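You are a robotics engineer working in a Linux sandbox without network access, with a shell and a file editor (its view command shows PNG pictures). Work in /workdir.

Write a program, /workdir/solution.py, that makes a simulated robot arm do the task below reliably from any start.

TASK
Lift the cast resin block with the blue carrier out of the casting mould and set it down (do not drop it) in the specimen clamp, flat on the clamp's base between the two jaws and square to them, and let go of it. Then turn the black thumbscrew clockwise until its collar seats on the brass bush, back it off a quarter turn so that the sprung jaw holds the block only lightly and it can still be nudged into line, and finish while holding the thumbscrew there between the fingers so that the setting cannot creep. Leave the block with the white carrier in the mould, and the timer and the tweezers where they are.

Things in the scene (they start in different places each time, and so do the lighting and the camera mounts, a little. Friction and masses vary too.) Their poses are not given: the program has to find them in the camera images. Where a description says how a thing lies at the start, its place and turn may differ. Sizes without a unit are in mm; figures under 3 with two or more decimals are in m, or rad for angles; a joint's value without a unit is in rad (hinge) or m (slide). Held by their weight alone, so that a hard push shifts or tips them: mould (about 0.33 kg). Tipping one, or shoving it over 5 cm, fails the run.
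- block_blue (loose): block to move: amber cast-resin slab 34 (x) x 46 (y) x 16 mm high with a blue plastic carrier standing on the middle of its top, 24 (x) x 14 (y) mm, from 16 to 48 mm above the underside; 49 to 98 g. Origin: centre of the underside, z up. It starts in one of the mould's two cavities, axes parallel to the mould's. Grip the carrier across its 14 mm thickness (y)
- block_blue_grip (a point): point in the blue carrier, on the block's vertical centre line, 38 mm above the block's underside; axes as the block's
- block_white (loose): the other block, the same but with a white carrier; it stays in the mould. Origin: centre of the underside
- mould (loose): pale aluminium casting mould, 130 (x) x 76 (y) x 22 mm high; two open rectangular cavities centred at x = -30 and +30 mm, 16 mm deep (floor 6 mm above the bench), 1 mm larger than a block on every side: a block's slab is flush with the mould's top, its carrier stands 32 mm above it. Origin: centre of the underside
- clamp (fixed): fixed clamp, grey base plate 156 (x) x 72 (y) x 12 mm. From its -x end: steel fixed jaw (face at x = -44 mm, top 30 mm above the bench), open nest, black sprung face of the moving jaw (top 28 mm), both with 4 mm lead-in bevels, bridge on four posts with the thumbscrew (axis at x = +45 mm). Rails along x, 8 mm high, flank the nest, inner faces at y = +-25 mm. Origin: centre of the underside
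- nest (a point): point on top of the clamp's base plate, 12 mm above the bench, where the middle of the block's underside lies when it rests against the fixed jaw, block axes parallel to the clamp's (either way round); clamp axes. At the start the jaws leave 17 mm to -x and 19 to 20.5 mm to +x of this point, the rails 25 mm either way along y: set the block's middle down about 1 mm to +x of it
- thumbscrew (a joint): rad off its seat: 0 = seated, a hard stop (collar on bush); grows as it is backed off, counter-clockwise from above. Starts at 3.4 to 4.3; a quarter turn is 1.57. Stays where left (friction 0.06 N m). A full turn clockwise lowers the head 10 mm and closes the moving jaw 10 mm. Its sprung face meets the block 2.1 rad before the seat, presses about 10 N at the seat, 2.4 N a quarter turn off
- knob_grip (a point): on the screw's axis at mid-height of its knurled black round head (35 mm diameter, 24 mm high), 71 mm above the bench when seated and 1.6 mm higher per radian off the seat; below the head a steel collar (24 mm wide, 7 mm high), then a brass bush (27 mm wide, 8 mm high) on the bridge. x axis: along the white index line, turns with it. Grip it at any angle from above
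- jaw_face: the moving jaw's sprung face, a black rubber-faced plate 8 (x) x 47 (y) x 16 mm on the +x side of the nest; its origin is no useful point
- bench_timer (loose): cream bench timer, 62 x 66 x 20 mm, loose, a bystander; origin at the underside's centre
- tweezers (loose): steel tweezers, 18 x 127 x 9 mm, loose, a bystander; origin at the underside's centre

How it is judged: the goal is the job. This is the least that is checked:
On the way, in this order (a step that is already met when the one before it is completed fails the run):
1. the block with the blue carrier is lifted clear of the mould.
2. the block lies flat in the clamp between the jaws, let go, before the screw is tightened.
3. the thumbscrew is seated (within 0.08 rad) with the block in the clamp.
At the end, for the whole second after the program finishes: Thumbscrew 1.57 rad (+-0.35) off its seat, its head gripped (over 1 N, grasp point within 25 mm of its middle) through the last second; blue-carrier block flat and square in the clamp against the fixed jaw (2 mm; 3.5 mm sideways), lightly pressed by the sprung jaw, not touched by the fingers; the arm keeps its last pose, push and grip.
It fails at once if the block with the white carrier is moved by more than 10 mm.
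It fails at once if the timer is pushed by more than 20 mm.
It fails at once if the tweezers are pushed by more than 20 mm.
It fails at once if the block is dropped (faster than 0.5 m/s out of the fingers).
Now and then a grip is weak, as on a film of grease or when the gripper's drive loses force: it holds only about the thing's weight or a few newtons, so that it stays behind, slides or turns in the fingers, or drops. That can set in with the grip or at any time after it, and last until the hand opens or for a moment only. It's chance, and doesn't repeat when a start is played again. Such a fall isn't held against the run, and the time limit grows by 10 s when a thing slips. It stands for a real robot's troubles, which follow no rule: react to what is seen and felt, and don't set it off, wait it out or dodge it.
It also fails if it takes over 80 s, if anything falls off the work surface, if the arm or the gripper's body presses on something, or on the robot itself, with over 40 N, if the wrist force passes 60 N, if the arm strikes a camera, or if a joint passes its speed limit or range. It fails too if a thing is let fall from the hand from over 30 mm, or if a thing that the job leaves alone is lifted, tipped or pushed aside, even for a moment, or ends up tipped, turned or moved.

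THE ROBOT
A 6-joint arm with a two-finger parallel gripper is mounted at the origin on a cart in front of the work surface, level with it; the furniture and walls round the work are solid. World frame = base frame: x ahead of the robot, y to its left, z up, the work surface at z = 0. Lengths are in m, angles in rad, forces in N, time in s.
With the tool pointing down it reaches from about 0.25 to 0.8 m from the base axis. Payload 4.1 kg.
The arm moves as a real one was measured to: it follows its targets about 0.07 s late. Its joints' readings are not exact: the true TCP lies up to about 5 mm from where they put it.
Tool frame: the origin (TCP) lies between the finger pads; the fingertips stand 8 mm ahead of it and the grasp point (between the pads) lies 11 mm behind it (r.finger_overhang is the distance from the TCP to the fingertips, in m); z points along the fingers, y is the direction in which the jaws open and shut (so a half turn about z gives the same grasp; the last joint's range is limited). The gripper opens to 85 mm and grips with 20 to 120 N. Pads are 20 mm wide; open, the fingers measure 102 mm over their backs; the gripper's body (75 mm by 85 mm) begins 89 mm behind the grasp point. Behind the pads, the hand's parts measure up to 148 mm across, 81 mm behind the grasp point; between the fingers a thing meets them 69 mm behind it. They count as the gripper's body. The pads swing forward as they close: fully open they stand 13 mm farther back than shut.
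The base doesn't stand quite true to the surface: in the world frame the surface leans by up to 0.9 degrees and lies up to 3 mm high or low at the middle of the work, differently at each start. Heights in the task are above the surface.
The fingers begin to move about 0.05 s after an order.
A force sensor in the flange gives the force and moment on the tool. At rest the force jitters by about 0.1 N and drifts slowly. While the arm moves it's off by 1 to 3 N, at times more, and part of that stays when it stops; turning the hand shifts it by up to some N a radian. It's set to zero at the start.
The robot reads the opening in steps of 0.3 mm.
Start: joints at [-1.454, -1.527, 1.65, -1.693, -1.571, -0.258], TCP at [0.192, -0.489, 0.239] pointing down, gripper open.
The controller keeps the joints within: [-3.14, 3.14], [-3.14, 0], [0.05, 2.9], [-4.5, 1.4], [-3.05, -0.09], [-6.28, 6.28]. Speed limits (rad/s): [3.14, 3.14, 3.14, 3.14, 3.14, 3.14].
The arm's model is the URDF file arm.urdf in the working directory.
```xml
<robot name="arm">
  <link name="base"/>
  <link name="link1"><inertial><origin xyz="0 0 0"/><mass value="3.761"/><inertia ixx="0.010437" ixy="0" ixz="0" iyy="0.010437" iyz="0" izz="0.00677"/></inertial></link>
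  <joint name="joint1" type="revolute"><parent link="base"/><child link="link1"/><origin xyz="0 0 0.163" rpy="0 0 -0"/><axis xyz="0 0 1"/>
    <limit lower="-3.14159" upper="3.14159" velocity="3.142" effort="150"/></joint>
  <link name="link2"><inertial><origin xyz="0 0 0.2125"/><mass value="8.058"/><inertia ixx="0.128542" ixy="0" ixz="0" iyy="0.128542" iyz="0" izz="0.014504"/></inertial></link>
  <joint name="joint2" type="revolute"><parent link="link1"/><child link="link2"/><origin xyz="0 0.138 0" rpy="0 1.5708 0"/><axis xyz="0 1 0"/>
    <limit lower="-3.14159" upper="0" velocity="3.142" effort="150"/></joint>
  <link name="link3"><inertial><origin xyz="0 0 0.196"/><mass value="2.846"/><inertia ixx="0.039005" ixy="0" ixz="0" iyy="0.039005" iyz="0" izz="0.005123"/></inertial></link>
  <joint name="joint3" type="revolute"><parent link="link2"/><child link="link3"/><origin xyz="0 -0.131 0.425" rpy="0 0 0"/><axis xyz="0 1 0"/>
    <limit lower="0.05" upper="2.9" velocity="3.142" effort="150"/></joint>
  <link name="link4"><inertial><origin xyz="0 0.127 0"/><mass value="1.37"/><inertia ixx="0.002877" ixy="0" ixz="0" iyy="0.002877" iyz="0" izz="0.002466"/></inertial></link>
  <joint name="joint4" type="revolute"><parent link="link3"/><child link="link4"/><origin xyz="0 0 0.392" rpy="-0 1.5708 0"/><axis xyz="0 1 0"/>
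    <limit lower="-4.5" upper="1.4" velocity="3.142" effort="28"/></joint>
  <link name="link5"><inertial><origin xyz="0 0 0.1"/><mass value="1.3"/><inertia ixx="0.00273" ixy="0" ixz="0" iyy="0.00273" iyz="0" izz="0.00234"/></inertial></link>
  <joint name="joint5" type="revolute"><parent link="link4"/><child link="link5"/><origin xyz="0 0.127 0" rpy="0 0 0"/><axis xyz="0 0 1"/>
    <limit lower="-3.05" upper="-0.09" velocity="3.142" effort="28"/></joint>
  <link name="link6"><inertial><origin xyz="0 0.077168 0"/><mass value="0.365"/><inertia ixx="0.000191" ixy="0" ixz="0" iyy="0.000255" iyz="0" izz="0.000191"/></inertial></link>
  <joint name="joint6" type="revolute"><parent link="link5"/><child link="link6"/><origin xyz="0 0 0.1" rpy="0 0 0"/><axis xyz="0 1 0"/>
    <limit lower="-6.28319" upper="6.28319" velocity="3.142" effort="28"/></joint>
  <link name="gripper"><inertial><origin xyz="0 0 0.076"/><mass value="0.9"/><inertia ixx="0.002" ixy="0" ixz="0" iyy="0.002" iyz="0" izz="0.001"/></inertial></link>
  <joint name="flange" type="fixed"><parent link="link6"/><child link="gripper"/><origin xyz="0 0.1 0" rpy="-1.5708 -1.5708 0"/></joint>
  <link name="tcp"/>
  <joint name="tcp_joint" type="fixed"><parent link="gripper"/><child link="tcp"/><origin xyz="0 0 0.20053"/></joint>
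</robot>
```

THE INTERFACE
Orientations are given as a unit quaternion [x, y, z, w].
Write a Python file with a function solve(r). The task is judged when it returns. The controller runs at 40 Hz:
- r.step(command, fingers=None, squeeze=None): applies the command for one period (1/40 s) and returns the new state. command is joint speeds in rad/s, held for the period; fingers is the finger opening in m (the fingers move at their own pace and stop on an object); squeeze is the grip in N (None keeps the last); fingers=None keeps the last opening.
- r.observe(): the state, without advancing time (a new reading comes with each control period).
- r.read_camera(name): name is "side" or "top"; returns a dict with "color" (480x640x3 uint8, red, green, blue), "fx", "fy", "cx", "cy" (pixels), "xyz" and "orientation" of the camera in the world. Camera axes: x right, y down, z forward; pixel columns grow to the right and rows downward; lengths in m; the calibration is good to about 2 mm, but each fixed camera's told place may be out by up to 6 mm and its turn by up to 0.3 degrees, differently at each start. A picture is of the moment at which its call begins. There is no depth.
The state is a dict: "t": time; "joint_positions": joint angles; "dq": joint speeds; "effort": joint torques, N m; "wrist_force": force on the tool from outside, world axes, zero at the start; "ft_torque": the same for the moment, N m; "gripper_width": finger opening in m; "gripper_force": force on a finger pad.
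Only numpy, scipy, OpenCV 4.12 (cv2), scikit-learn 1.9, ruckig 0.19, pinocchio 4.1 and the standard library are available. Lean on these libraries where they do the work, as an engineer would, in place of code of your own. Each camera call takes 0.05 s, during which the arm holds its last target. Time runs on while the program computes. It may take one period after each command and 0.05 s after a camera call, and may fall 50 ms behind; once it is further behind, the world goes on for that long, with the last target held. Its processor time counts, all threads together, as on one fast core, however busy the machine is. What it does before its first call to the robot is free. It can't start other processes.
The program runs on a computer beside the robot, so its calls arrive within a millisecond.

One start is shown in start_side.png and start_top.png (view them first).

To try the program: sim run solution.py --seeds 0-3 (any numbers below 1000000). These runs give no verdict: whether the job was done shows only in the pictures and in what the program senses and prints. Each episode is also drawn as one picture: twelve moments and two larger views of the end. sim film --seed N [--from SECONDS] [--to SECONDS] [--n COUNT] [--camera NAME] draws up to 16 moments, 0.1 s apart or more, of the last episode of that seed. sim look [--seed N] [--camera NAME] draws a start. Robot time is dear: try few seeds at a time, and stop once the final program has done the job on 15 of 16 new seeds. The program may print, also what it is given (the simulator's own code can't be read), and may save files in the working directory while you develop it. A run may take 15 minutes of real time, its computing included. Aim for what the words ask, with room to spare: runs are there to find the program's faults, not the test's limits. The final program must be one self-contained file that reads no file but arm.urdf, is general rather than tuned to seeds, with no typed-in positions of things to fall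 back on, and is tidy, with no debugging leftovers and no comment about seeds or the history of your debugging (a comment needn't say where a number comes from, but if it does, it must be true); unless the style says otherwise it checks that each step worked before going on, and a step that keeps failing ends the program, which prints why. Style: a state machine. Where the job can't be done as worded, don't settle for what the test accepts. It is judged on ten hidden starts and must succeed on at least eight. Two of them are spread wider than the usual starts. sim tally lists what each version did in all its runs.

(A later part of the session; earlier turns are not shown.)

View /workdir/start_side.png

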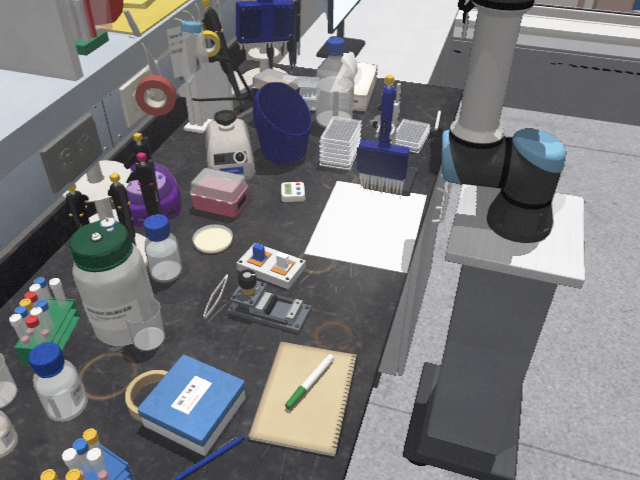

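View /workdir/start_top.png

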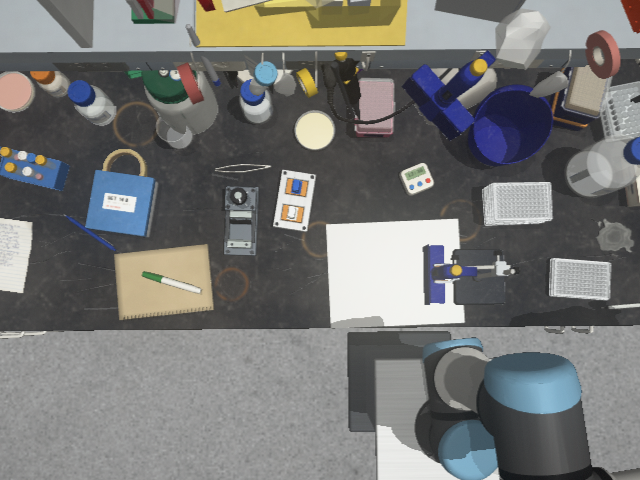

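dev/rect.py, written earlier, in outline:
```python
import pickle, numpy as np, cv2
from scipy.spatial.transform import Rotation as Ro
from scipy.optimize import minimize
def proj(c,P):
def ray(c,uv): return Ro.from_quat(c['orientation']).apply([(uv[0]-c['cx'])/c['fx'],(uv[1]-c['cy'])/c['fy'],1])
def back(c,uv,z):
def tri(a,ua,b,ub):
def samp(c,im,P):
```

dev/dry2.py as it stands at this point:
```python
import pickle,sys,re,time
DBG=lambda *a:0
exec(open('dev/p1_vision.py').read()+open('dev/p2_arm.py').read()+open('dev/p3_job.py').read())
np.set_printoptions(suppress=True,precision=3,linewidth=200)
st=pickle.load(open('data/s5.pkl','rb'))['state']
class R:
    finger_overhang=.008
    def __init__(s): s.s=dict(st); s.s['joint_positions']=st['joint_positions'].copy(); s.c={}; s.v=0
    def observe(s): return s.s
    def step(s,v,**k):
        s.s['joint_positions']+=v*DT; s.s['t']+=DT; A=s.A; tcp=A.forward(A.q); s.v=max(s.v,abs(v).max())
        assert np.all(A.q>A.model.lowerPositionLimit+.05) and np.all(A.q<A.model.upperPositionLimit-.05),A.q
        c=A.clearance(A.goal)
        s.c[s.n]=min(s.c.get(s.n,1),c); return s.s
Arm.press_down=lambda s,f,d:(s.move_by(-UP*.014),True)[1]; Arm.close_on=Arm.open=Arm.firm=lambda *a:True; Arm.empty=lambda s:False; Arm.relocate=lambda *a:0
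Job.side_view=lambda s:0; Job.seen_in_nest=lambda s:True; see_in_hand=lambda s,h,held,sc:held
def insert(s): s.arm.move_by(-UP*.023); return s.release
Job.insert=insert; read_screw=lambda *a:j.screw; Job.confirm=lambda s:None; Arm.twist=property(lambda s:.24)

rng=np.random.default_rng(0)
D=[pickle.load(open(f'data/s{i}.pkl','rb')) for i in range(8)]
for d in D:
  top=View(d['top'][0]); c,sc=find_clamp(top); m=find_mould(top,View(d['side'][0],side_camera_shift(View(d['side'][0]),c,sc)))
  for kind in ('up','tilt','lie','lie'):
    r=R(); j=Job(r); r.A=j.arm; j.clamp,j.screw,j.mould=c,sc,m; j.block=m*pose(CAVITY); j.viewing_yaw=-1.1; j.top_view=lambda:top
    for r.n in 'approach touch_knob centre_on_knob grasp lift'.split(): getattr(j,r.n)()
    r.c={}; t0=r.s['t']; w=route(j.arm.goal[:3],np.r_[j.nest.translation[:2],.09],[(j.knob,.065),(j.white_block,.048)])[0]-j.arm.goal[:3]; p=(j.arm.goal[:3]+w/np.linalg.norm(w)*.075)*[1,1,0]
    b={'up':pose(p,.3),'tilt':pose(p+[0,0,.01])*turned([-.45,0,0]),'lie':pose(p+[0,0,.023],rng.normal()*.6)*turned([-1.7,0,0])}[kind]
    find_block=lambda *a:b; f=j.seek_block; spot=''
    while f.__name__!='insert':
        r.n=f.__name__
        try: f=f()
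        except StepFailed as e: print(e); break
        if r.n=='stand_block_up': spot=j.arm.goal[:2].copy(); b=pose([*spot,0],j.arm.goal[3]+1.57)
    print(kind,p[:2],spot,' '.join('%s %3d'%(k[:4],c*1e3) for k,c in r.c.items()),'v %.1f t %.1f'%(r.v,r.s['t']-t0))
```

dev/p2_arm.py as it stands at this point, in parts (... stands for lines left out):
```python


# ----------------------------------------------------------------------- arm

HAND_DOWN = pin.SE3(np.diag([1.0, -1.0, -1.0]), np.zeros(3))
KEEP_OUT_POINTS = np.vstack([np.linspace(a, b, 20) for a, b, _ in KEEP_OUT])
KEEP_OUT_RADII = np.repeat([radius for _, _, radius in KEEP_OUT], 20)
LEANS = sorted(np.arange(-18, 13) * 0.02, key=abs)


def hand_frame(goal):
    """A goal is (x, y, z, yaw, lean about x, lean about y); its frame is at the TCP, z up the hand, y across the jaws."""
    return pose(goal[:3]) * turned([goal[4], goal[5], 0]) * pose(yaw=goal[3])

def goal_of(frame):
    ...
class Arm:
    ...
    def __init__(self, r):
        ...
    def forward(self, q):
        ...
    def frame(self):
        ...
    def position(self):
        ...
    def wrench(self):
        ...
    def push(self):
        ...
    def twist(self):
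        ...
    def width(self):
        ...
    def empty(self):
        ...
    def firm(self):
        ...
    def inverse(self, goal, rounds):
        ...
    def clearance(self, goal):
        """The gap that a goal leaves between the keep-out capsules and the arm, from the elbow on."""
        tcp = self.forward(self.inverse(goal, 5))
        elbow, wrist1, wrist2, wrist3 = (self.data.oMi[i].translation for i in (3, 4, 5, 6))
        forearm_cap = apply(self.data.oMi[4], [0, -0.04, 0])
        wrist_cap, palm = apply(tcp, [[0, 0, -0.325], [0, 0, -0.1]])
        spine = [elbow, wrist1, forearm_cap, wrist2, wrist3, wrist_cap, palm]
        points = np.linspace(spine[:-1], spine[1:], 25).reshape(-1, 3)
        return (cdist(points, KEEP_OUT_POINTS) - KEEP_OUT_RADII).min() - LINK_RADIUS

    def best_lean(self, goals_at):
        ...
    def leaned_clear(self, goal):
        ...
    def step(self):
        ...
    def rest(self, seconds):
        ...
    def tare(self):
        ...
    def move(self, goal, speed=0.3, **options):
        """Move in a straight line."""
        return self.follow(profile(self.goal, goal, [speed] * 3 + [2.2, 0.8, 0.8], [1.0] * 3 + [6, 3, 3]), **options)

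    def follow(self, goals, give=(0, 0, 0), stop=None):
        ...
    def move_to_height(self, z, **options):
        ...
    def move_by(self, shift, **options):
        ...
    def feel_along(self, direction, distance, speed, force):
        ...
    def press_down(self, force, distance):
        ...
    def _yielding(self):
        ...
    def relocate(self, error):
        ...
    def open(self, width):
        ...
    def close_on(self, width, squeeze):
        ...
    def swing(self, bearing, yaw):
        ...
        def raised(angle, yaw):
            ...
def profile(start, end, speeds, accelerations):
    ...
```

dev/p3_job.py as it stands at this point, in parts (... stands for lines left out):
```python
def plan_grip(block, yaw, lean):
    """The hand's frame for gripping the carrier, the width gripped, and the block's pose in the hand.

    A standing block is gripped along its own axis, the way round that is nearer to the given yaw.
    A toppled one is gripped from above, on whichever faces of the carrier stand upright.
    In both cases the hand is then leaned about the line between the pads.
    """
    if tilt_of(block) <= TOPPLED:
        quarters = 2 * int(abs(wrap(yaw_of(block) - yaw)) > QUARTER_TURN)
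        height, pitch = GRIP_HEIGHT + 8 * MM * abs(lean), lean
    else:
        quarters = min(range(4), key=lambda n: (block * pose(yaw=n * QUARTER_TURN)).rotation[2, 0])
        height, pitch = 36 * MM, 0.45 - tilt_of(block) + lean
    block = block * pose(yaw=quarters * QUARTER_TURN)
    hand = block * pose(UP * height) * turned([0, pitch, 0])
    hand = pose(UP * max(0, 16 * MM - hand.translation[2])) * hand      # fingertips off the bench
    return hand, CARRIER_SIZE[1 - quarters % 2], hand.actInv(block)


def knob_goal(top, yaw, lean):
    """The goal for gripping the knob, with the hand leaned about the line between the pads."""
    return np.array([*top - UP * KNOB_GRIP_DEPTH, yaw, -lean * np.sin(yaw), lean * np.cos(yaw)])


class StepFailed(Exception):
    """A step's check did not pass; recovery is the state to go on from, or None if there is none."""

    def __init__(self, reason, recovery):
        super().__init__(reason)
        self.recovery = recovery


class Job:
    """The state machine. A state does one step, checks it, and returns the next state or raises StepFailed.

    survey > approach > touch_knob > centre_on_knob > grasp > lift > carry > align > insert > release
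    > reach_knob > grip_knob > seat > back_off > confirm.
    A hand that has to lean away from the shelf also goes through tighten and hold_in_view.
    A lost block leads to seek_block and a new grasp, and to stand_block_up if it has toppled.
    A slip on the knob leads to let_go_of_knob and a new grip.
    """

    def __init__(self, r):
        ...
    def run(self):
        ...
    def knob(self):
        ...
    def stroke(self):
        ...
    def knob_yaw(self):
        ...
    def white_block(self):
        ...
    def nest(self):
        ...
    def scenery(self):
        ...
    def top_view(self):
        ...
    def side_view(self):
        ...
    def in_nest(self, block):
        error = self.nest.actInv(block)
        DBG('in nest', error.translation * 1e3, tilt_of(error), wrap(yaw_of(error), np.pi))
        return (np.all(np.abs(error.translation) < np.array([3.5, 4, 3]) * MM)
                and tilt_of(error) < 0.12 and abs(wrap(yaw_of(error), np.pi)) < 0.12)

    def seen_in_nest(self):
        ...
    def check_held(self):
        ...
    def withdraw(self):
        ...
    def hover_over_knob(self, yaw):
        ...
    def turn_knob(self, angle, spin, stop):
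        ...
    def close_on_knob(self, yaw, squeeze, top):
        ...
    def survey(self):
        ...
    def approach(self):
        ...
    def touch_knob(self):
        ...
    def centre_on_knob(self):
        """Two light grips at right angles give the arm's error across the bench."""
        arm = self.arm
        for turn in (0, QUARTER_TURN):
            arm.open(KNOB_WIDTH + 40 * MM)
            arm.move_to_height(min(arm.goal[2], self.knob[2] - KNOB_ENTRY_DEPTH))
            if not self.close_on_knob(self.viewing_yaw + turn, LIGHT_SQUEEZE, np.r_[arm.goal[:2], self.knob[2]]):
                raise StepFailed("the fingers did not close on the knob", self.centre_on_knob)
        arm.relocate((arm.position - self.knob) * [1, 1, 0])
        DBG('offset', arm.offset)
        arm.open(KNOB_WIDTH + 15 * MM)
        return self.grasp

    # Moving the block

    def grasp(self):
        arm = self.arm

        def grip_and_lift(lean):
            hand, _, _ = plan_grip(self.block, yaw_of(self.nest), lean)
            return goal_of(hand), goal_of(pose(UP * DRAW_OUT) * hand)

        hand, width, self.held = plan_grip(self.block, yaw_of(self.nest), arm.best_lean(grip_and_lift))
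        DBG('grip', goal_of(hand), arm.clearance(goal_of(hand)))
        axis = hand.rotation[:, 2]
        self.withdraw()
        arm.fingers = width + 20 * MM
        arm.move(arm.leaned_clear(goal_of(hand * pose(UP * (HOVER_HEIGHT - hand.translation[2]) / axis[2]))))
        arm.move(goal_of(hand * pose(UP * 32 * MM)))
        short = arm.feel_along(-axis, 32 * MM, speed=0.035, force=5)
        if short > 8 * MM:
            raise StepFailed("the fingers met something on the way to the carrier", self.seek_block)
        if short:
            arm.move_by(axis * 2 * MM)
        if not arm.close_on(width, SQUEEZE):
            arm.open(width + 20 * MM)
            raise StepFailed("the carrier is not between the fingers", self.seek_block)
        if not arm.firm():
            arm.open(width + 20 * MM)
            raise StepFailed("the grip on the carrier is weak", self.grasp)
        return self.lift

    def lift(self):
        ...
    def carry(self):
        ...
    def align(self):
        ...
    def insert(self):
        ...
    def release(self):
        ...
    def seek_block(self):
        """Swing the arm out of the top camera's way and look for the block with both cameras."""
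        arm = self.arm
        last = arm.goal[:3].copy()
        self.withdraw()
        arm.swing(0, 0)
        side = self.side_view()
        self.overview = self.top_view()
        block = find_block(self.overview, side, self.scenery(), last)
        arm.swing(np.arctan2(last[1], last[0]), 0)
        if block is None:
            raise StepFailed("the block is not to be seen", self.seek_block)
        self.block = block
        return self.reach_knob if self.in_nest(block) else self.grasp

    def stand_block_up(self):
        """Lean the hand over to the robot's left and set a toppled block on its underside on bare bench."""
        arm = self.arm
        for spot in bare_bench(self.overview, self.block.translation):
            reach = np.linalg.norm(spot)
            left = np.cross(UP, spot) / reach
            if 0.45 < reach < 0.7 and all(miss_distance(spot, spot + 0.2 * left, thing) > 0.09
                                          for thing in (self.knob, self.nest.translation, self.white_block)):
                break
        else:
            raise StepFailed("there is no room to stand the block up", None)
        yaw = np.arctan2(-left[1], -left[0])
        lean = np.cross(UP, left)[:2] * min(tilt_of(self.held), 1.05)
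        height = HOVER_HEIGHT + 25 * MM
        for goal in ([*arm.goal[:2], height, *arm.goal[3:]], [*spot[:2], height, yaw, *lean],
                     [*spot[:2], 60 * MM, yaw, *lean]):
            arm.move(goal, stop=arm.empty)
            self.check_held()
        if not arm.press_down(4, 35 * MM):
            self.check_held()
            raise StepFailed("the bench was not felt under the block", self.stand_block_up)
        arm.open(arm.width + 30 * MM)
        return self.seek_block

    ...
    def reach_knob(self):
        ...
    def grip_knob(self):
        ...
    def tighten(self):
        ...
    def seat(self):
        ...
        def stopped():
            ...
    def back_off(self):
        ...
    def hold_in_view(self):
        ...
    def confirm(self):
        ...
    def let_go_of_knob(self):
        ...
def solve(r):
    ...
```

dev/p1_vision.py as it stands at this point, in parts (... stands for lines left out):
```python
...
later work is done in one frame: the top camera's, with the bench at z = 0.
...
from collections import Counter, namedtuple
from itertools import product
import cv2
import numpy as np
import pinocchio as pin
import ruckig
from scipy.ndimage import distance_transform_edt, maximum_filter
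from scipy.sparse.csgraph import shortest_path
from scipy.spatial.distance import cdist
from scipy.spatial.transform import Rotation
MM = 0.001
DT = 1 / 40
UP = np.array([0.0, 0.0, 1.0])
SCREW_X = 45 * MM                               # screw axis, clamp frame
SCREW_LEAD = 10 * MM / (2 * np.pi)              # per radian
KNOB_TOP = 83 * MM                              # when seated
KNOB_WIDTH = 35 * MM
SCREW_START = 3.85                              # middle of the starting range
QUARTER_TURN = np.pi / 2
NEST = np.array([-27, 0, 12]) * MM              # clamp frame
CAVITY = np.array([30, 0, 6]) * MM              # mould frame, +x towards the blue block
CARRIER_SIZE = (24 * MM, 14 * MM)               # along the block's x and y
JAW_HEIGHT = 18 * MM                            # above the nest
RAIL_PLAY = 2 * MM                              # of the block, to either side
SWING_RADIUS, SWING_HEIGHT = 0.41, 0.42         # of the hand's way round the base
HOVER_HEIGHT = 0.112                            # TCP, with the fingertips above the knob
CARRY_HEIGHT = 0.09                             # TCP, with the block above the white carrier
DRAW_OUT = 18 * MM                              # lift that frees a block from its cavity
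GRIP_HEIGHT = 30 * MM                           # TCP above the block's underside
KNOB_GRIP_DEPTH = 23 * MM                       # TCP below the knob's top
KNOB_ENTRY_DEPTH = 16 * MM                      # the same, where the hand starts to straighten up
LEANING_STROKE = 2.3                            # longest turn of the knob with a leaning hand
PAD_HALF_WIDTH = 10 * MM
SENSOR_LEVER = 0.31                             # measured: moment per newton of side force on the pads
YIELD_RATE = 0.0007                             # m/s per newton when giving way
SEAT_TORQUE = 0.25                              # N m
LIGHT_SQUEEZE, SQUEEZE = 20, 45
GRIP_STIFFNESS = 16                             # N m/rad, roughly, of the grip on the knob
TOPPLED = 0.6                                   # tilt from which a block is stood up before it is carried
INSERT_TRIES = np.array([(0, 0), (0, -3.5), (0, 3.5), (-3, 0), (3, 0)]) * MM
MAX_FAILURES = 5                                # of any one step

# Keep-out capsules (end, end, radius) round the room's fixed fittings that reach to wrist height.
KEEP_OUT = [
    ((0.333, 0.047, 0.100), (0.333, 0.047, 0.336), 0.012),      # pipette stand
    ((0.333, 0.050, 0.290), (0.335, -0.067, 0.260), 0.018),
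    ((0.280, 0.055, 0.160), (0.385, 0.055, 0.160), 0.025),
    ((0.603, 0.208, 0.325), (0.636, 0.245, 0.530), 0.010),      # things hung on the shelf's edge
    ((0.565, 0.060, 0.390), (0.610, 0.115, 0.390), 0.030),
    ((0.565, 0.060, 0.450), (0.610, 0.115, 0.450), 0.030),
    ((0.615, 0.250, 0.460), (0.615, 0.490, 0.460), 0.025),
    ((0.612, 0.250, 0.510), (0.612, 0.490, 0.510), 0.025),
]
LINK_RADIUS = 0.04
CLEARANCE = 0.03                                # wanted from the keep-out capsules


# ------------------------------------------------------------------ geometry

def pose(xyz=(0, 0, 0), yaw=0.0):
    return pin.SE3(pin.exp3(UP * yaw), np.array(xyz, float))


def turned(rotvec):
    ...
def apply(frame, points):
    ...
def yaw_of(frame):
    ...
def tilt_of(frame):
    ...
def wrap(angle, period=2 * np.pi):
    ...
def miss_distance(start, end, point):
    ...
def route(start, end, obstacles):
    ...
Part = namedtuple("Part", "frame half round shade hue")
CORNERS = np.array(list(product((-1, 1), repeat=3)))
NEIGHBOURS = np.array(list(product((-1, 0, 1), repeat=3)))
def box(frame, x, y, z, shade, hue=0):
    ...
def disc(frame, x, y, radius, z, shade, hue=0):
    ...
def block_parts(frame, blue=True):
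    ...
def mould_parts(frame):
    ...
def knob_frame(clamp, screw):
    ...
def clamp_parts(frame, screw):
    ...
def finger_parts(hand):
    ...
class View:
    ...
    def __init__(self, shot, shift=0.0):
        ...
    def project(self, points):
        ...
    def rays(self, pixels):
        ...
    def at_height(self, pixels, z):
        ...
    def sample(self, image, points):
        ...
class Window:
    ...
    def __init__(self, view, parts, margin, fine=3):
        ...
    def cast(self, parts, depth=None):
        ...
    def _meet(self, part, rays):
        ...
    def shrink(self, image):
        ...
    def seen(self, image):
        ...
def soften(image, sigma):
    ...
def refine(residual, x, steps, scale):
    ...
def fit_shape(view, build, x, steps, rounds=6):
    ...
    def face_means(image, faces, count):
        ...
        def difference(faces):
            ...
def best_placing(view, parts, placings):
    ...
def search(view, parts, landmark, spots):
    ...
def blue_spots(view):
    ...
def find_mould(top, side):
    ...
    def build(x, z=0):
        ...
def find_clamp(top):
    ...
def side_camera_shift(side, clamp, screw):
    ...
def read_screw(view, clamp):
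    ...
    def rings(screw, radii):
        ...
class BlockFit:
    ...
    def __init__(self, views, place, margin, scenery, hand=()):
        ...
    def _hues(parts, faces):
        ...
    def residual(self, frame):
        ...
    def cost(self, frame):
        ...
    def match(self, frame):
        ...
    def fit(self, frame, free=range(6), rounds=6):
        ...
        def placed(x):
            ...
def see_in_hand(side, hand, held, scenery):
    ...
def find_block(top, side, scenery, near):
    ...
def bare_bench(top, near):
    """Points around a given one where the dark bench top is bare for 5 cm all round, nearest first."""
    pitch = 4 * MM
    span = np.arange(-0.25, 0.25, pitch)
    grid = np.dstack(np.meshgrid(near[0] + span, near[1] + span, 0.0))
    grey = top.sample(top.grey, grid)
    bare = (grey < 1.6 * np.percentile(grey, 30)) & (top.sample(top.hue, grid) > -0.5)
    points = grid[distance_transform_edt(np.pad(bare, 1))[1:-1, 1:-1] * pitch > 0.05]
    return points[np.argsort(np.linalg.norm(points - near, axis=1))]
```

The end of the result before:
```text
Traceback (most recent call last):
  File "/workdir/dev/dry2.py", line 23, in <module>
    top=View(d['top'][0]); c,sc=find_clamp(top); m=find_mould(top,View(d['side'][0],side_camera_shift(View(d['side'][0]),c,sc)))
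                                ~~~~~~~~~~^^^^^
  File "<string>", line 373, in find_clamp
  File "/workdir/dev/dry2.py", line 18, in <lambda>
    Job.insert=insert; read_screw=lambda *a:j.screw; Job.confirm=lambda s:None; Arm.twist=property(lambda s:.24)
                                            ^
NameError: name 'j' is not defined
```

```bash
cd /workdir; sed -i 's/read_screw=lambda \*a:j.screw; //' dev/dry2.py; python3 dev/dry2.py
```

```text
up [0.476 0.376]  seek  48 gras  75 lift  80 carr  80 alig 107 v 2.2 t 9.4
tilt [0.476 0.376]  seek  48 gras  53 lift  71 carr  71 alig 107 v 2.2 t 9.5
lie [0.476 0.376] [0.414 0.346] seek  48 gras  68 lift  68 stan 106 carr  81 alig 107 v 2.5 t 21.9
lie [0.476 0.376] [0.414 0.346] seek  48 gras  58 lift  68 stan  58 carr  81 alig 107 v 2.5 t 21.7
up [0.432 0.413]  seek  77 gras 114 lift 114 carr 112 alig 112 v 2.2 t 9.5
tilt [0.432 0.413]  seek  77 gras  79 lift  95 carr  95 alig 112 v 2.2 t 9.7
lie [0.432 0.413] [0.342 0.443] seek  77 gras 146 lift 146 stan 187 carr 112 alig 112 v 2.5 t 22.7
lie [0.432 0.413] [0.342 0.443] seek  77 gras 146 lift 146 stan 159 carr 112 alig 112 v 2.5 t 22.5
up [0.467 0.382]  seek  72 gras  85 lift  89 carr  85 alig  86 v 2.2 t 9.5
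tilt [0.467 0.382]  seek  72 gras  59 lift  77 carr  77 alig  86 v 2.2 t 9.5
lie [0.467 0.382] [0.365 0.412] seek  72 gras  32 lift  30 stan   8 carr  85 alig  86 v 2.2 t 22.1
lie [0.467 0.382] [0.365 0.412] seek  72 gras  57 lift  75 stan  58 carr  85 alig  86 v 2.5 t 22.0
up [0.45  0.383]  seek  75 gras  94 lift  94 carr 106 alig 115 v 2.2 t 9.3
tilt [0.45  0.383]  seek  75 gras  72 lift  88 carr  88 alig 115 v 2.2 t 9.5
lie [0.45  0.383] [0.364 0.345] seek  75 gras  25 lift  33 stan  14 carr  66 alig 115 v 2.4 t 21.8
lie [0.45  0.383] [0.364 0.345] seek  75 gras  30 lift  30 stan   9 carr  66 alig 115 v 2.4 t 21.7
up [0.528 0.239]  seek  27 gras  26 lift  26 carr  30 alig  50 v 2.2 t 10.4
tilt [0.528 0.239]  seek  27 gras  36 lift  48 carr  28 alig  49 v 2.2 t 10.6
lie [0.528 0.239] [0.57  0.281] seek  27 gras  27 lift  29 stan  69 carr  28 alig  50 v 2.5 t 23.2
lie [0.528 0.239] [0.57  0.281] seek  27 gras  27 lift  29 stan  96 carr  28 alig  50 v 2.5 t 23.4
up [0.534 0.283]  seek  28 gras  25 lift  28 carr  31 alig 104 v 2.2 t 10.1
tilt [0.534 0.283]  seek  28 gras  31 lift  33 carr  39 alig 104 v 2.2 t 10.1
lie [0.534 0.283] [0.596 0.349] seek  28 gras -62 lift  27 stan  -1 carr  32 alig  93 v 2.5 t 22.5
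lie [0.534 0.283] [0.596 0.349] seek  28 gras  27 lift  32 stan  57 carr  32 alig  93 v 2.5 t 22.8
up [0.438 0.389]  seek  69 gras  98 lift  98 carr 117 alig 137 v 2.2 t 9.5
tilt [0.438 0.389]  seek  69 gras  79 lift  95 carr  95 alig 137 v 2.2 t 10.1
lie [0.438 0.389] [0.34  0.379] seek  69 gras  31 lift  35 stan  16 carr  96 alig 137 v 2.2 t 22.1
lie [0.438 0.389] [0.34  0.379] seek  69 gras  32 lift  34 stan  15 carr  96 alig 137 v 2.2 t 22.1
up [0.495 0.393]  seek  34 gras  57 lift  63 carr  63 alig 146 v 2.2 t 10.7
tilt [0.495 0.393]  seek  34 gras  36 lift  55 carr  55 alig 146 v 2.2 t 10.9
lie [0.495 0.393] [0.545 0.435] seek  34 gras  19 lift  30 stan   9 carr  34 alig 145 v 2.5 t 23.1
lie [0.495 0.393] [0.545 0.435] seek  34 gras  30 lift  30 stan  11 carr  34 alig 145 v 2.5 t 23.1
```

```bash
cd /workdir; python3 - <<'E'
s=open('dev/p2_arm.py').read()
s=s.replace("[2.2, 0.8, 0.8]","[2.0, 0.8, 0.8]").replace("np.arange(-18, 13)","np.arange(-18, 11)")
open('dev/p2_arm.py','w').write(s)
s=open('dev/p3_job.py').read()
s=s.replace('''        axis = hand.rotation[:, 2]
        self.withdraw()
        arm.fingers = width + 20 * MM
''','''        if arm.clearance(goal_of(hand)) < 0:
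            raise StepFailed("the room's fittings keep the arm from the block", None)
        axis = hand.rotation[:, 2]
        hover = goal_of(hand * pose(UP * (HOVER_HEIGHT - hand.translation[2]) / axis[2]))
        self.withdraw()
        arm.fingers = width + 20 * MM
        if tilt_of(hand) > 0.2:
            arm.move(arm.leaned_clear([*hover[:4], 0, 0]))
''').replace("arm.move(arm.leaned_clear(goal_of(hand * pose(UP * (HOVER_HEIGHT - hand.translation[2]) / axis[2]))))","arm.move(arm.leaned_clear(hover))")
s=s.replace('''        for goal in ([*arm.goal[:2], height, *arm.goal[3:]], [*spot[:2], height, yaw, *lean],
                     [*spot[:2], 60 * MM, yaw, *lean]):''','''        for goal in (arm.leaned_clear([*arm.goal[:2], height, arm.goal[3], 0, 0]),
                     [*spot[:2], height, yaw, *lean], [*spot[:2], 60 * MM, yaw, *lean]):''')
open('dev/p3_job.py','w').write(s)
E
python3 dev/dry2.py | grep -v -e ^up -e ^tilt; cat dev/p1_vision.py dev/p2_arm.py dev/p3_job.py dev/drop.py dev/wrap.py > dev/run_drop.py; sim run dev/run_drop.py --seeds 103,111 | grep -v -e search -e '0.00 ring'
```

```text
lie [0.476 0.376] [0.414 0.346] seek  48 gras  68 lift  68 stan  87 carr  81 alig 107 v 2.5 t 23.2
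lie [0.476 0.376] [0.414 0.346] seek  48 gras  58 lift  68 stan  74 carr  81 alig 107 v 2.5 t 23.2
lie [0.432 0.413] [0.342 0.443] seek  77 gras 146 lift 146 stan 133 carr 112 alig 112 v 2.5 t 23.9
lie [0.432 0.413] [0.342 0.443] seek  77 gras 141 lift 146 stan 127 carr 112 alig 112 v 2.5 t 23.8
lie [0.467 0.382] [0.365 0.412] seek  72 gras  32 lift  30 stan  30 carr  85 alig  86 v 2.5 t 23.2
lie [0.467 0.382] [0.365 0.412] seek  72 gras  57 lift  75 stan  75 carr  85 alig  86 v 2.5 t 23.5
lie [0.45  0.383] [0.364 0.345] seek  75 gras  25 lift  33 stan  33 carr  66 alig 115 v 2.5 t 22.7
lie [0.45  0.383] [0.364 0.345] seek  75 gras  30 lift  30 stan  30 carr  66 alig 115 v 2.5 t 22.9
lie [0.528 0.239] [0.57  0.281] seek  27 gras  27 lift  29 stan  31 carr  28 alig  50 v 2.5 t 24.6
lie [0.528 0.239] [0.57  0.281] seek  27 gras  27 lift  29 stan  43 carr  28 alig  50 v 2.4 t 24.7
lie [0.534 0.283] [0.596 0.349] seek  28 gras  25 lift  27 stan  18 carr  32 alig  93 v 2.5 t 24.4
lie [0.534 0.283] [0.596 0.349] seek  28 gras  27 lift  32 stan  30 carr  32 alig  93 v 2.5 t 24.2
lie [0.438 0.389] [0.34  0.379] seek  69 gras  31 lift  35 stan  35 carr  96 alig 137 v 2.5 t 23.1
lie [0.438 0.389] [0.34  0.379] seek  69 gras  32 lift  34 stan  34 carr  96 alig 137 v 2.5 t 23.0
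lie [0.495 0.393] [0.545 0.435] seek  34 gras  19 lift  30 stan  31 carr  34 alig 145 v 2.5 t 24.3
lie [0.495 0.393] [0.545 0.435] seek  34 gras  30 lift  30 stan  34 carr  34 alig 145 v 2.5 t 24.4
seed 103: stopped at 38.82 s: the arm or the gripper's body pressed on something with over 40 N (gripper body on tip_box_3_c6) (38.82 s, 1.25 s of it while the program computed)
  peaks (forces smoothed over 0.04 s; joint_speed as a share of its limit): {'wrist_N': 43.21, 'joint_speed': 0.72}
  printed:
       0.00 > survey
       0.00 [0.4663 0.4806 0.0887] 0.0784 3.5538 [0.5667 0.1991 0.006 ] -0.1347
       0.00 > approach
       5.16 knob lean 0.0
       5.16 > touch_knob
       7.06 > centre_on_knob
       9.98 closed 0.0339 19.8568 [-0.295   0.2603  0.255 ] [0.4643 0.4797 0.0664]
       13.78 closed 0.0339 19.8845 [ 0.5403 -0.1798  0.157 ] [0.4671 0.4741 0.0676]
       13.78 offset [ 0.0008 -0.0066 -0.0009]
       13.96 > grasp
       13.96 grip [ 0.5667  0.1991  0.0368 -0.1347 -0.0134 -0.0991] 0.0128
       18.66 closed 0.0112 47.7323 [ 0.4699 -0.4431  1.3474] [0.5669 0.199  0.0371]
       18.66 > lift
       19.68 > carry
    22.1 s, carry: the block slipped out of the fingers; going to seek_block
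       22.06 > seek_block
       25.11 found [0.5797 0.279  0.0281] 3.033 [-0.0238  0.9031 -0.4288] 16.507 0.9875
       26.75 in nest [ 168.2102 -209.8655   16.1214] 2.0139 -0.1871
       26.75 > grasp
       26.75 grip [ 0.5836  0.3113  0.016   1.4544 -0.6287  0.0478] 0.0379
       32.12 closed 0.0204 44.9478 [-0.0427  0.2904  1.2246] [0.5836 0.3114 0.0163]
       32.12 > lift
       33.27 > stand_block_up
    log 588578
seed 111: ran (75.93 s, 1.85 s of it while the program computed)
  peaks (forces smoothed over 0.04 s; joint_speed as a share of its limit): {'wrist_N': 13.47, 'joint_speed': 0.74}
  printed:
       0.00 > survey
       0.00 [0.4821 0.4451 0.0897] -0.0837 4.1975 [0.4722 0.3249 0.0071] 0.0827
       0.00 > approach
       5.03 knob lean 0.0
       5.03 > touch_knob
       6.67 > centre_on_knob
       10.43 closed 0.0339 19.7168 [ 0.6494 -0.0069  1.4126] [0.4866 0.4471 0.0682]
       14.57 closed 0.0339 19.7963 [0.0153 0.4891 0.4835] [0.4827 0.4551 0.0694]
       14.57 offset [0.0006 0.01   0.0023]
       14.75 > grasp
       14.75 grip [0.4722 0.3249 0.0371 0.0827 0.     0.    ] 0.0679
       18.88 closed 0.0112 46.8441 [ 0.4079 -0.2135  1.8308] [0.4724 0.3248 0.0374]
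       18.88 > lift
       19.90 > carry
    22.3 s, carry: the block slipped out of the fingers; going to seek_block
       22.27 > seek_block
       25.27 found [0.4702 0.37   0.0167] -3.0316 [0.0101 0.6691 0.7431] 13.6511 0.9836
       27.21 in nest [ 65.5099 -75.8844   4.6694] 0.7331 0.1936
       27.21 > grasp
       27.21 grip [ 0.4679  0.3939  0.0434  1.683  -0.4483 -0.0401] 0.1106
       32.58 closed 0.0207 47.7183 [ 0.6821 -0.7156  1.222 ] [0.4692 0.3939 0.044 ]
       32.58 > lift
       33.58 > stand_block_up
       38.91 > seek_block
       42.36 found [0.333  0.379  0.0012] 0.8402 [-0.0103 -0.0377  0.9992] 27.9874 1.0071
       44.32 in nest [-71.9953 -78.3437 -10.7817] 0.0391 0.9239
       44.32 > grasp
       44.32 grip [ 0.3324  0.38    0.0312  0.8404 -0.0328 -0.0212] 0.1042
       48.74 closed 0.0138 1.5042 [-0.0186  0.0426 -0.0302] [0.3322 0.3802 0.0316]
    48.9 s, grasp: the grip on the carrier is weak; going to grasp
       48.94 > grasp
       48.94 grip [ 0.3324  0.38    0.0312  0.8404 -0.0328 -0.0212] 0.1042
       52.72 closed 0.0138 1.5053 [-0.008   0.0661 -0.4754] [0.3322 0.3802 0.0316]
    52.9 s, grasp: the grip on the carrier is weak; going to grasp
       52.92 > grasp
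       52.92 grip [ 0.3324  0.38    0.0312  0.8404 -0.0328 -0.0212] 0.1042
       56.62 closed 0.0112 48.4129 [0.2551 0.6449 1.5078] [0.3324 0.3803 0.0318]
       56.62 > lift
       57.67 > carry
       58.57 > align
       58.67 swing -0.0354 0.9617
       58.67 held [-0.1246  0.     -0.8289] [ 0. -0.  0.]
       59.17 > insert
       61.04 down True [0.0438 0.0171 0.3206] [-0.2845 -0.1493  7.4049]
       61.79 rail [-0.2983  1.1959  1.821 ]
       62.72 down [-0.4983 -1.2946  0.1977] [0.3813 0.3657 3.4808]
       62.72 > release
       64.89 match 1.0043
       64.89 in nest [-0.7961 -1.8917  0.0041] 0.0234 -0.081
       64.89 > reach_knob
       66.49 > grip_knob
       67.77 closed 0.0326 46.0834 [ 0.3994 -0.5534  2.1818] [0.4822 0.4451 0.0671]
       67.77 > seat
       72.42 seat 4.1791 4.1975 [ 1.3781 -2.8358  0.7252 -0.1448 -0.014   0.692 ]
       72.42 > back_off
       74.17 > confirm
       74.27 ring 1.75 159.8296 6.5796
       74.42 match 1.011
       74.42 in nest [-1.971  -2.0973  0.0024] 0.0179 -0.0125
    Done: block in the clamp, thumbscrew held 1.53 rad off its seat.
    log 911661
seed 103 drawn, picture: /workdir/pics/film_24_103.png
seed 111 drawn, picture: /workdir/pics/film_24_111.png
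2 run
```

```bash
cd /workdir/dev; python3 -c "
from rect import *
d=pickle.load(open('../data/s0.pkl','rb'));a,b=d['top'][0],d['side'][0]
for n,u,v in [('box',(163,265),(202,600)),('box',(252,277),(270,535)),('box',(238,365),(357,572)),('box',(146,352),(296,647)),('beaker',(279,203),(208,470)),('pink',(587,172),(330,283))]: print(n,tri(a,np.array(u)/1.5,b,np.array(v)/1.5))
print(pickle.load(open('../data/log_588578.pkl','rb'))['s'][-1]['goal'])"
```

View /workdir/pics/film_24_103.png

```text
box (array([0.576, 0.77 , 0.059]), array([0.569, 0.767, 0.057]))
box (array([0.564, 0.646, 0.034]), array([0.555, 0.643, 0.032]))
box (array([0.433, 0.663, 0.034]), array([0.43 , 0.662, 0.033]))
box (array([0.449, 0.79 , 0.058]), array([0.442, 0.788, 0.056]))
beaker (array([0.666, 0.601, 0.071]), array([0.661, 0.599, 0.069]))
pink (array([0.718, 0.15 , 0.054]), array([0.707, 0.146, 0.051]))
[ 0.61748273  0.10909893  0.04140634 -1.39607533 -1.034014   -0.182525  ]
```

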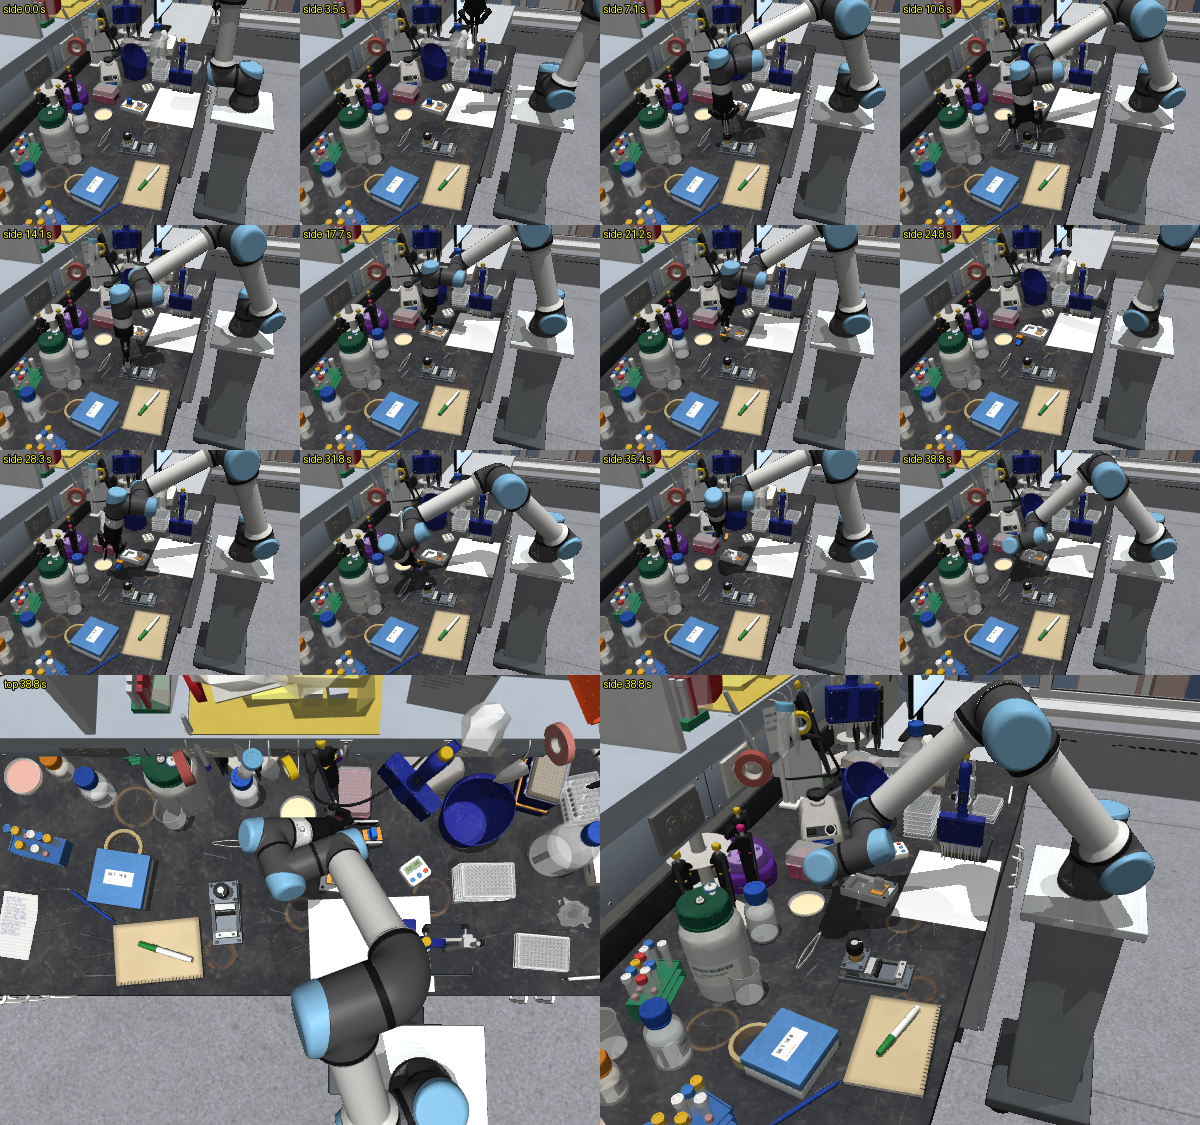

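```bash
cd /workdir; python3 - <<'E'
s=open('dev/p1_vision.py').read()
s=s.replace('''0.510), 0.025),
]''','''0.510), 0.025),
    ((0.690, 0.150, 0.025), (0.740, 0.150, 0.025), 0.055),      # tip boxes
    ((0.460, 0.690, 0.000), (0.540, 0.680, 0.000), 0.055),
    ((0.665, 0.600, 0.000), (0.665, 0.600, 0.060), 0.035),      # beaker and bottles
    ((0.725, 0.578, 0.000), (0.725, 0.578, 0.170), 0.070),
    ((0.725, 0.418, 0.000), (0.725, 0.418, 0.110), 0.035),
]''').replace("round the room's fixed fittings that reach to wrist height.","round the room's fixed fittings, measured from camera pictures.")
s=s.replace("bare for 5 cm","bare for 4 cm").replace("* pitch > 0.05]","* pitch > 0.04]").replace("TOPPLED = 0.6 ","TOPPLED = 0.45")
open('dev/p1_vision.py','w').write(s)
s=open('dev/p2_arm.py').read()
s=s.replace('''        wrist_cap, palm = apply(tcp, [[0, 0, -0.325], [0, 0, -0.1]])
        spine = [elbow, wrist1, forearm_cap, wrist2, wrist3, wrist_cap, palm]''','''        wrist_cap, *palm = apply(tcp, [[0, 0, -0.325], [0, 0, -0.1], [0, -0.035, -0.1], [0, 0.035, -0.1]])
        spine = [elbow, wrist1, forearm_cap, wrist2, wrist3, wrist_cap, *palm]''')
open('dev/p2_arm.py','w').write(s)
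s=open('dev/p3_job.py').read()
s=s.replace("0.45 - tilt_of(block) + lean","TOPPLED - tilt_of(block) + lean")
a=s.index('    def stand_block_up'); b=s.index('            arm.move(goal, stop=arm.empty)')
s=s[:a]+'''    def standing_goal(self):
        """The hand's goal for standing the block on bare bench, leaned over to the robot's left; None if no room."""
        for spot in bare_bench(self.overview, self.block.translation)[::4]:
            if not (0.4 < np.linalg.norm(spot) < 0.75 and self.arm.clearance([*spot[:2], GRIP_HEIGHT, 0, 0, 0]) > 0.02):
                continue
            for askew in (0, -0.4):
                yaw = np.arctan2(spot[1], spot[0]) - QUARTER_TURN + askew
                goal = goal_of(pose(spot + UP * GRIP_HEIGHT, yaw) * turned([0, -min(tilt_of(self.held), 1.05), 0]))
                wrist = apply(pose(spot, yaw), [-0.15, 0, 0])
                if (self.arm.clearance(goal) > 0.02 and miss_distance(spot, wrist, self.knob) > 0.1
                        and miss_distance(spot, wrist, self.white_block) > 0.09
                        and miss_distance(self.nest.translation, self.knob, spot) > 0.08):
                    return goal
        return None

    def stand_block_up(self):
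        """Lean the hand over until the toppled block is nearly upright, and let it settle on the bench."""
        arm = self.arm
        standing = self.standing_goal()
        if standing is None:
            raise StepFailed("there is no room to stand the block up", None)
        DBG('stand', standing)
        height = HOVER_HEIGHT + 25 * MM
        for goal in (arm.leaned_clear([*arm.goal[:2], height, arm.goal[3], 0, 0]),
                     [*standing[:2], height, *standing[3:]], [*standing[:2], 60 * MM, *standing[3:]]):
'''+s[b:]
s=s.replace('''            raise StepFailed("the bench was not felt under the block", self.stand_block_up)
        arm.open(arm.width + 30 * MM)
''','''            raise StepFailed("the bench was not felt under the block", self.seek_block)
''').replace('''        if not arm.press_down(4, 35 * MM):
            self.check_held()
''','''        landed = arm.press_down(4, 35 * MM)
        arm.open(CARRIER_SIZE[0] + 25 * MM)
        if not landed:
''')
# split the grasp
s=s.replace("    def grasp(self):","    def reach_block(self):").replace("        return self.grasp\n","        return self.reach_block\n").replace("else self.grasp\n","else self.reach_block\n")
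s=s.replace("hand, width, self.held = plan_grip","hand, self.grip_width, self.held = plan_grip").replace("        arm.fingers = width + 20 * MM","        arm.fingers = self.grip_width + 20 * MM")
a=s.index('        if not arm.close_on(width, SQUEEZE)'); b=s.index('        return self.lift')
s=s[:a]+'''        return self.grip_block

    def grip_block(self):
        arm = self.arm
        if not arm.close_on(self.grip_width, SQUEEZE):
            arm.open(self.grip_width + 20 * MM)
            raise StepFailed("the carrier is not between the fingers", self.seek_block)
        if not arm.firm():
            arm.open(self.grip_width + 20 * MM)
            raise StepFailed("the grip on the carrier is weak", self.grip_block)
'''+s[b:]
s=s.replace('''centre_on_knob > grasp > lift > carry > align > insert > release
    > reach_knob''','''centre_on_knob > reach_block > grip_block > lift > carry > align
    > insert > release > reach_knob''')
s=s.replace("tilt_of(error) < 0.12 and abs(wrap(yaw_of(error), np.pi)) < 0.12","tilt_of(error) < 0.12 and abs(wrap(yaw_of(error), np.pi)) < 0.15")
open('dev/p3_job.py','w').write(s)

s=open('dev/dry2.py').read()
s=s.replace('''for d in D:
  top=View(d['top'][0]); c,sc=find_clamp(top); m=find_mould(top,View(d['side'][0],side_camera_shift(View(d['side'][0]),c,sc)))
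  for kind in ('up','tilt','lie','lie'):''','''ref=D[7]['top'][0]; sift=cv2.SIFT_create(); mask=np.zeros((480,640),np.uint8); mask[130:320]=1; k0,d0=sift.detectAndCompute(ref['color'],mask)
for i,l in zip(range(4,44),open('data/layouts.txt')):
  v=list(map(float,re.findall(r'-?\\d+\\.?\\d*',l))); c=pose([v[1],v[2],0],v[3])*pose([-.045,0,0]); sc=v[4]; m=pose([v[5],v[6],0],v[7])
  im=cv2.imread('pics/look_%d.png'%i)[...,::-1].copy(); k,dd=sift.detectAndCompute(im,None); ms=cv2.BFMatcher(crossCheck=True).match(dd,d0)
  H,_=cv2.findHomography(np.float32([k[m.queryIdx].pt for m in ms]),np.float32([k0[m.trainIdx].pt for m in ms]),cv2.RANSAC,1.5)
  top=View(dict(ref,color=cv2.warpPerspective(im,H,(640,480))))
  for kind in ('lie',):''')
open('dev/dry2.py','w').write(s)
E
python3 dev/dry2.py
```

```text
Traceback (most recent call last):
  File "/workdir/dev/dry2.py", line 30, in <module>
    for r.n in 'approach touch_knob centre_on_knob grasp lift'.split(): getattr(j,r.n)()
                                                                        ~~~~~~~^^^^^^^
AttributeError: 'Job' object has no attribute 'grasp'
```

```bash
cd /workdir; sed -i 's/centre_on_knob grasp lift/centre_on_knob reach_block lift/' dev/dry2.py; python3 dev/dry2.py
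```

```text
lie [0.542 0.289] [0.524 0.295] seek  30 reac  31 lift  30 stan  32 carr  30 alig  46 v 2.5 t 23.1
lie [0.478 0.305] [0.392 0.355] seek  33 reac  47 lift  69 stan  66 carr  82 alig 108 v 2.5 t 23.4
lie [0.529 0.272] [0.547 0.298] seek  26 reac  28 lift  30 stan  34 carr  32 alig  83 v 2.5 t 24.8
Traceback (most recent call last):
  File "/workdir/dev/dry2.py", line 36, in <module>
    try: f=f()
           ~^^
  File "<string>", line 1039, in seek_block
  File "<string>", line 715, in swing
  File "<string>", line 630, in move
  File "<string>", line 638, in follow
  File "<string>", line 614, in step
  File "/workdir/dev/dry2.py", line 12, in step
    assert np.all(A.q>A.model.lowerPositionLimit+.05) and np.all(A.q<A.model.upperPositionLimit-.05),A.q
           ^^^^^^^^^^^^^^^^^^^^^^^^^^^^^^^^^^^^^^^^^^^^^^^^^^^^^^^^^^^^^^^^^^^^^^^^^^^^^^^^^^^^^^^^^
AssertionError: [ 0.758 -0.269  0.093 -0.617 -2.323  2.535]
```

```bash
cd /workdir; python3 - <<'E'
s=open('dev/p2_arm.py').read()
s=s.replace('''        """The gap that a goal leaves between the keep-out capsules and the arm, from the elbow on."""
        tcp = self.forward(self.inverse(goal, 5))
''','''        """The gap that a goal leaves between the arm and the keep-out capsules; -1 if near a joint's limit."""
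        q = self.inverse(goal, 6)
        if np.minimum(q - self.model.lowerPositionLimit, self.model.upperPositionLimit - q).min() < 0.4:
            return -1
        tcp = self.forward(q)
''')
open('dev/p2_arm.py','w').write(s)
s=open('dev/p3_job.py').read()
s=s.replace("0.4 < np.linalg.norm(spot) < 0.75","0.4 < np.linalg.norm(spot) < 0.66")
open('dev/p3_job.py','w').write(s)
E
python3 dev/dry2.py
```

```text
lie [0.542 0.289] [0.492 0.299] seek  30 reac  31 lift  42 stan  32 carr  46 alig  46 v 2.5 t 23.8
lie [0.478 0.305] [0.36  0.319] seek  33 reac  32 lift  32 stan  66 carr  50 alig 103 v 2.5 t 23.9
lie [0.529 0.272] [0.547 0.298] seek  26 reac  28 lift  30 stan  34 carr  32 alig  83 v 2.5 t 24.8
lie [0.529 0.251] [0.367 0.329] seek  25 reac  35 lift  37 stan  35 carr  52 alig 144 v 2.5 t 23.8
there is no room to stand the block up
lie [0.508 0.386]  seek  31 reac  30 lift  32 v 2.0 t 9.5
lie [0.356 0.379] [0.29  0.377] seek  54 reac  83 lift  83 stan 150 carr  96 alig 150 v 2.5 t 24.0
lie [0.498 0.371] [0.392 0.373] seek  34 reac  86 lift  86 stan  77 carr  72 alig  72 v 2.5 t 23.4
lie [0.404 0.387] [0.354 0.385] seek  54 reac  90 lift  90 stan 158 carr 103 alig 150 v 2.5 t 24.0
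lie [0.448 0.391] [0.358 0.413] seek  69 reac  32 lift  31 stan  31 carr 103 alig 103 v 2.5 t 23.5
lie [0.479 0.383] [0.377 0.369] seek  34 reac  16 lift  30 stan  31 carr  92 alig 150 v 2.5 t 23.4
lie [0.399 0.386] [0.305 0.392] seek  50 reac  42 lift  71 stan  71 carr 108 alig 142 v 2.5 t 23.6
lie [0.436 0.395] [0.33  0.381] seek  74 reac  78 lift  84 stan  94 carr  97 alig 133 v 2.5 t 23.5
lie [0.434 0.383] [0.392 0.361] seek  57 reac  31 lift  33 stan  34 carr  88 alig 153 v 2.1 t 22.2
lie [0.539 0.278] [0.349 0.324] seek  27 reac  30 lift  30 stan  17 carr  47 alig  90 v 2.5 t 23.6
lie [0.455 0.374] [0.393 0.356] seek  56 reac  24 lift  31 stan  31 carr  84 alig 116 v 2.5 t 23.4
lie [0.524 0.376] [0.426 0.378] seek  31 reac  23 lift  31 stan  26 carr  50 alig  50 v 2.5 t 23.9
lie [0.425 0.372] [0.383 0.35 ] seek  74 reac  31 lift  61 stan  61 carr  75 alig 141 v 2.5 t 23.5
lie [0.504 0.245] [0.502 0.403] seek  30 reac  28 lift  31 stan  30 carr  56 alig  61 v 2.5 t 25.1
lie [0.553 0.281] [0.403 0.363] seek  21 reac  32 lift  53 stan  31 carr  36 alig  36 v 2.5 t 24.0
lie [0.457 0.414] [0.415 0.392] seek  66 reac 102 lift 102 stan 108 carr 115 alig 115 v 2.5 t 24.0
lie [0.502 0.257] [0.48  0.303] seek  30 reac  40 lift  44 stan  42 carr  58 alig  58 v 2.5 t 23.9
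lie [0.517 0.24 ] [0.547 0.262] seek  22 reac  27 lift  30 stan  41 carr  32 alig 146 v 2.5 t 25.0
lie [0.452 0.385] [0.374 0.375] seek  64 reac  33 lift  32 stan  32 carr  96 alig  96 v 2.5 t 23.5
lie [0.444 0.324] [0.366 0.318] seek  51 reac  32 lift  32 stan 110 carr  50 alig 126 v 2.5 t 23.8
lie [0.518 0.284] [0.48 0.41] seek  32 reac  72 lift  77 stan  50 carr  77 alig  72 v 2.5 t 23.6
lie [0.423 0.259] [0.505 0.329] seek  34 reac  47 lift  53 stan  74 carr  53 alig  54 v 2.5 t 25.6
lie [0.513 0.372] [0.411 0.37 ] seek  30 reac  25 lift  32 stan  29 carr 103 alig 109 v 2.5 t 23.7
lie [0.512 0.286] [0.502 0.3  ] seek  33 reac  26 lift  30 stan  28 carr  38 alig  38 v 2.5 t 22.2
there is no room to stand the block up
lie [0.471 0.248]  seek  31 reac  32 lift  47 v 2.0 t 8.8
lie [0.532 0.26 ] [0.378 0.33 ] seek  27 reac  31 lift  40 stan  35 carr  55 alig 141 v 2.5 t 23.7
lie [0.421 0.364] [0.339 0.366] seek  72 reac  33 lift  36 stan  36 carr  83 alig 155 v 2.5 t 23.3
lie [0.492 0.372] [0.382 0.342] seek  32 reac  30 lift  41 stan  40 carr  67 alig 131 v 2.5 t 23.9
lie [0.435 0.378] [0.381 0.384] seek  46 reac  61 lift  82 stan  82 carr  97 alig  97 v 2.5 t 23.3
lie [0.472 0.246] [0.398 0.32 ] seek  31 reac  37 lift  37 stan  84 carr  52 alig 143 v 2.5 t 23.7
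lie [0.443 0.262] [0.525 0.304] seek  33 reac  33 lift  31 stan  62 carr  31 alig 111 v 2.5 t 25.2
lie [0.434 0.285] [0.48  0.407] seek  52 reac  72 lift  77 stan  92 carr  64 alig  55 v 2.5 t 24.6
lie [0.448 0.3  ] [0.426 0.454] seek  31 reac  30 lift  53 stan  53 carr 104 alig  97 v 2.5 t 23.5
lie [0.525 0.268] [0.559 0.286] seek  19 reac  27 lift  29 stan  27 carr  30 alig 114 v 2.5 t 25.2
lie [0.431 0.399] [0.373 0.425] seek  66 reac 129 lift 129 stan 122 carr  90 alig  90 v 2.5 t 24.1
lie [0.46  0.245] [0.558 0.267] seek  15 reac  28 lift  31 stan  40 carr  32 alig 142 v 2.4 t 25.3
```

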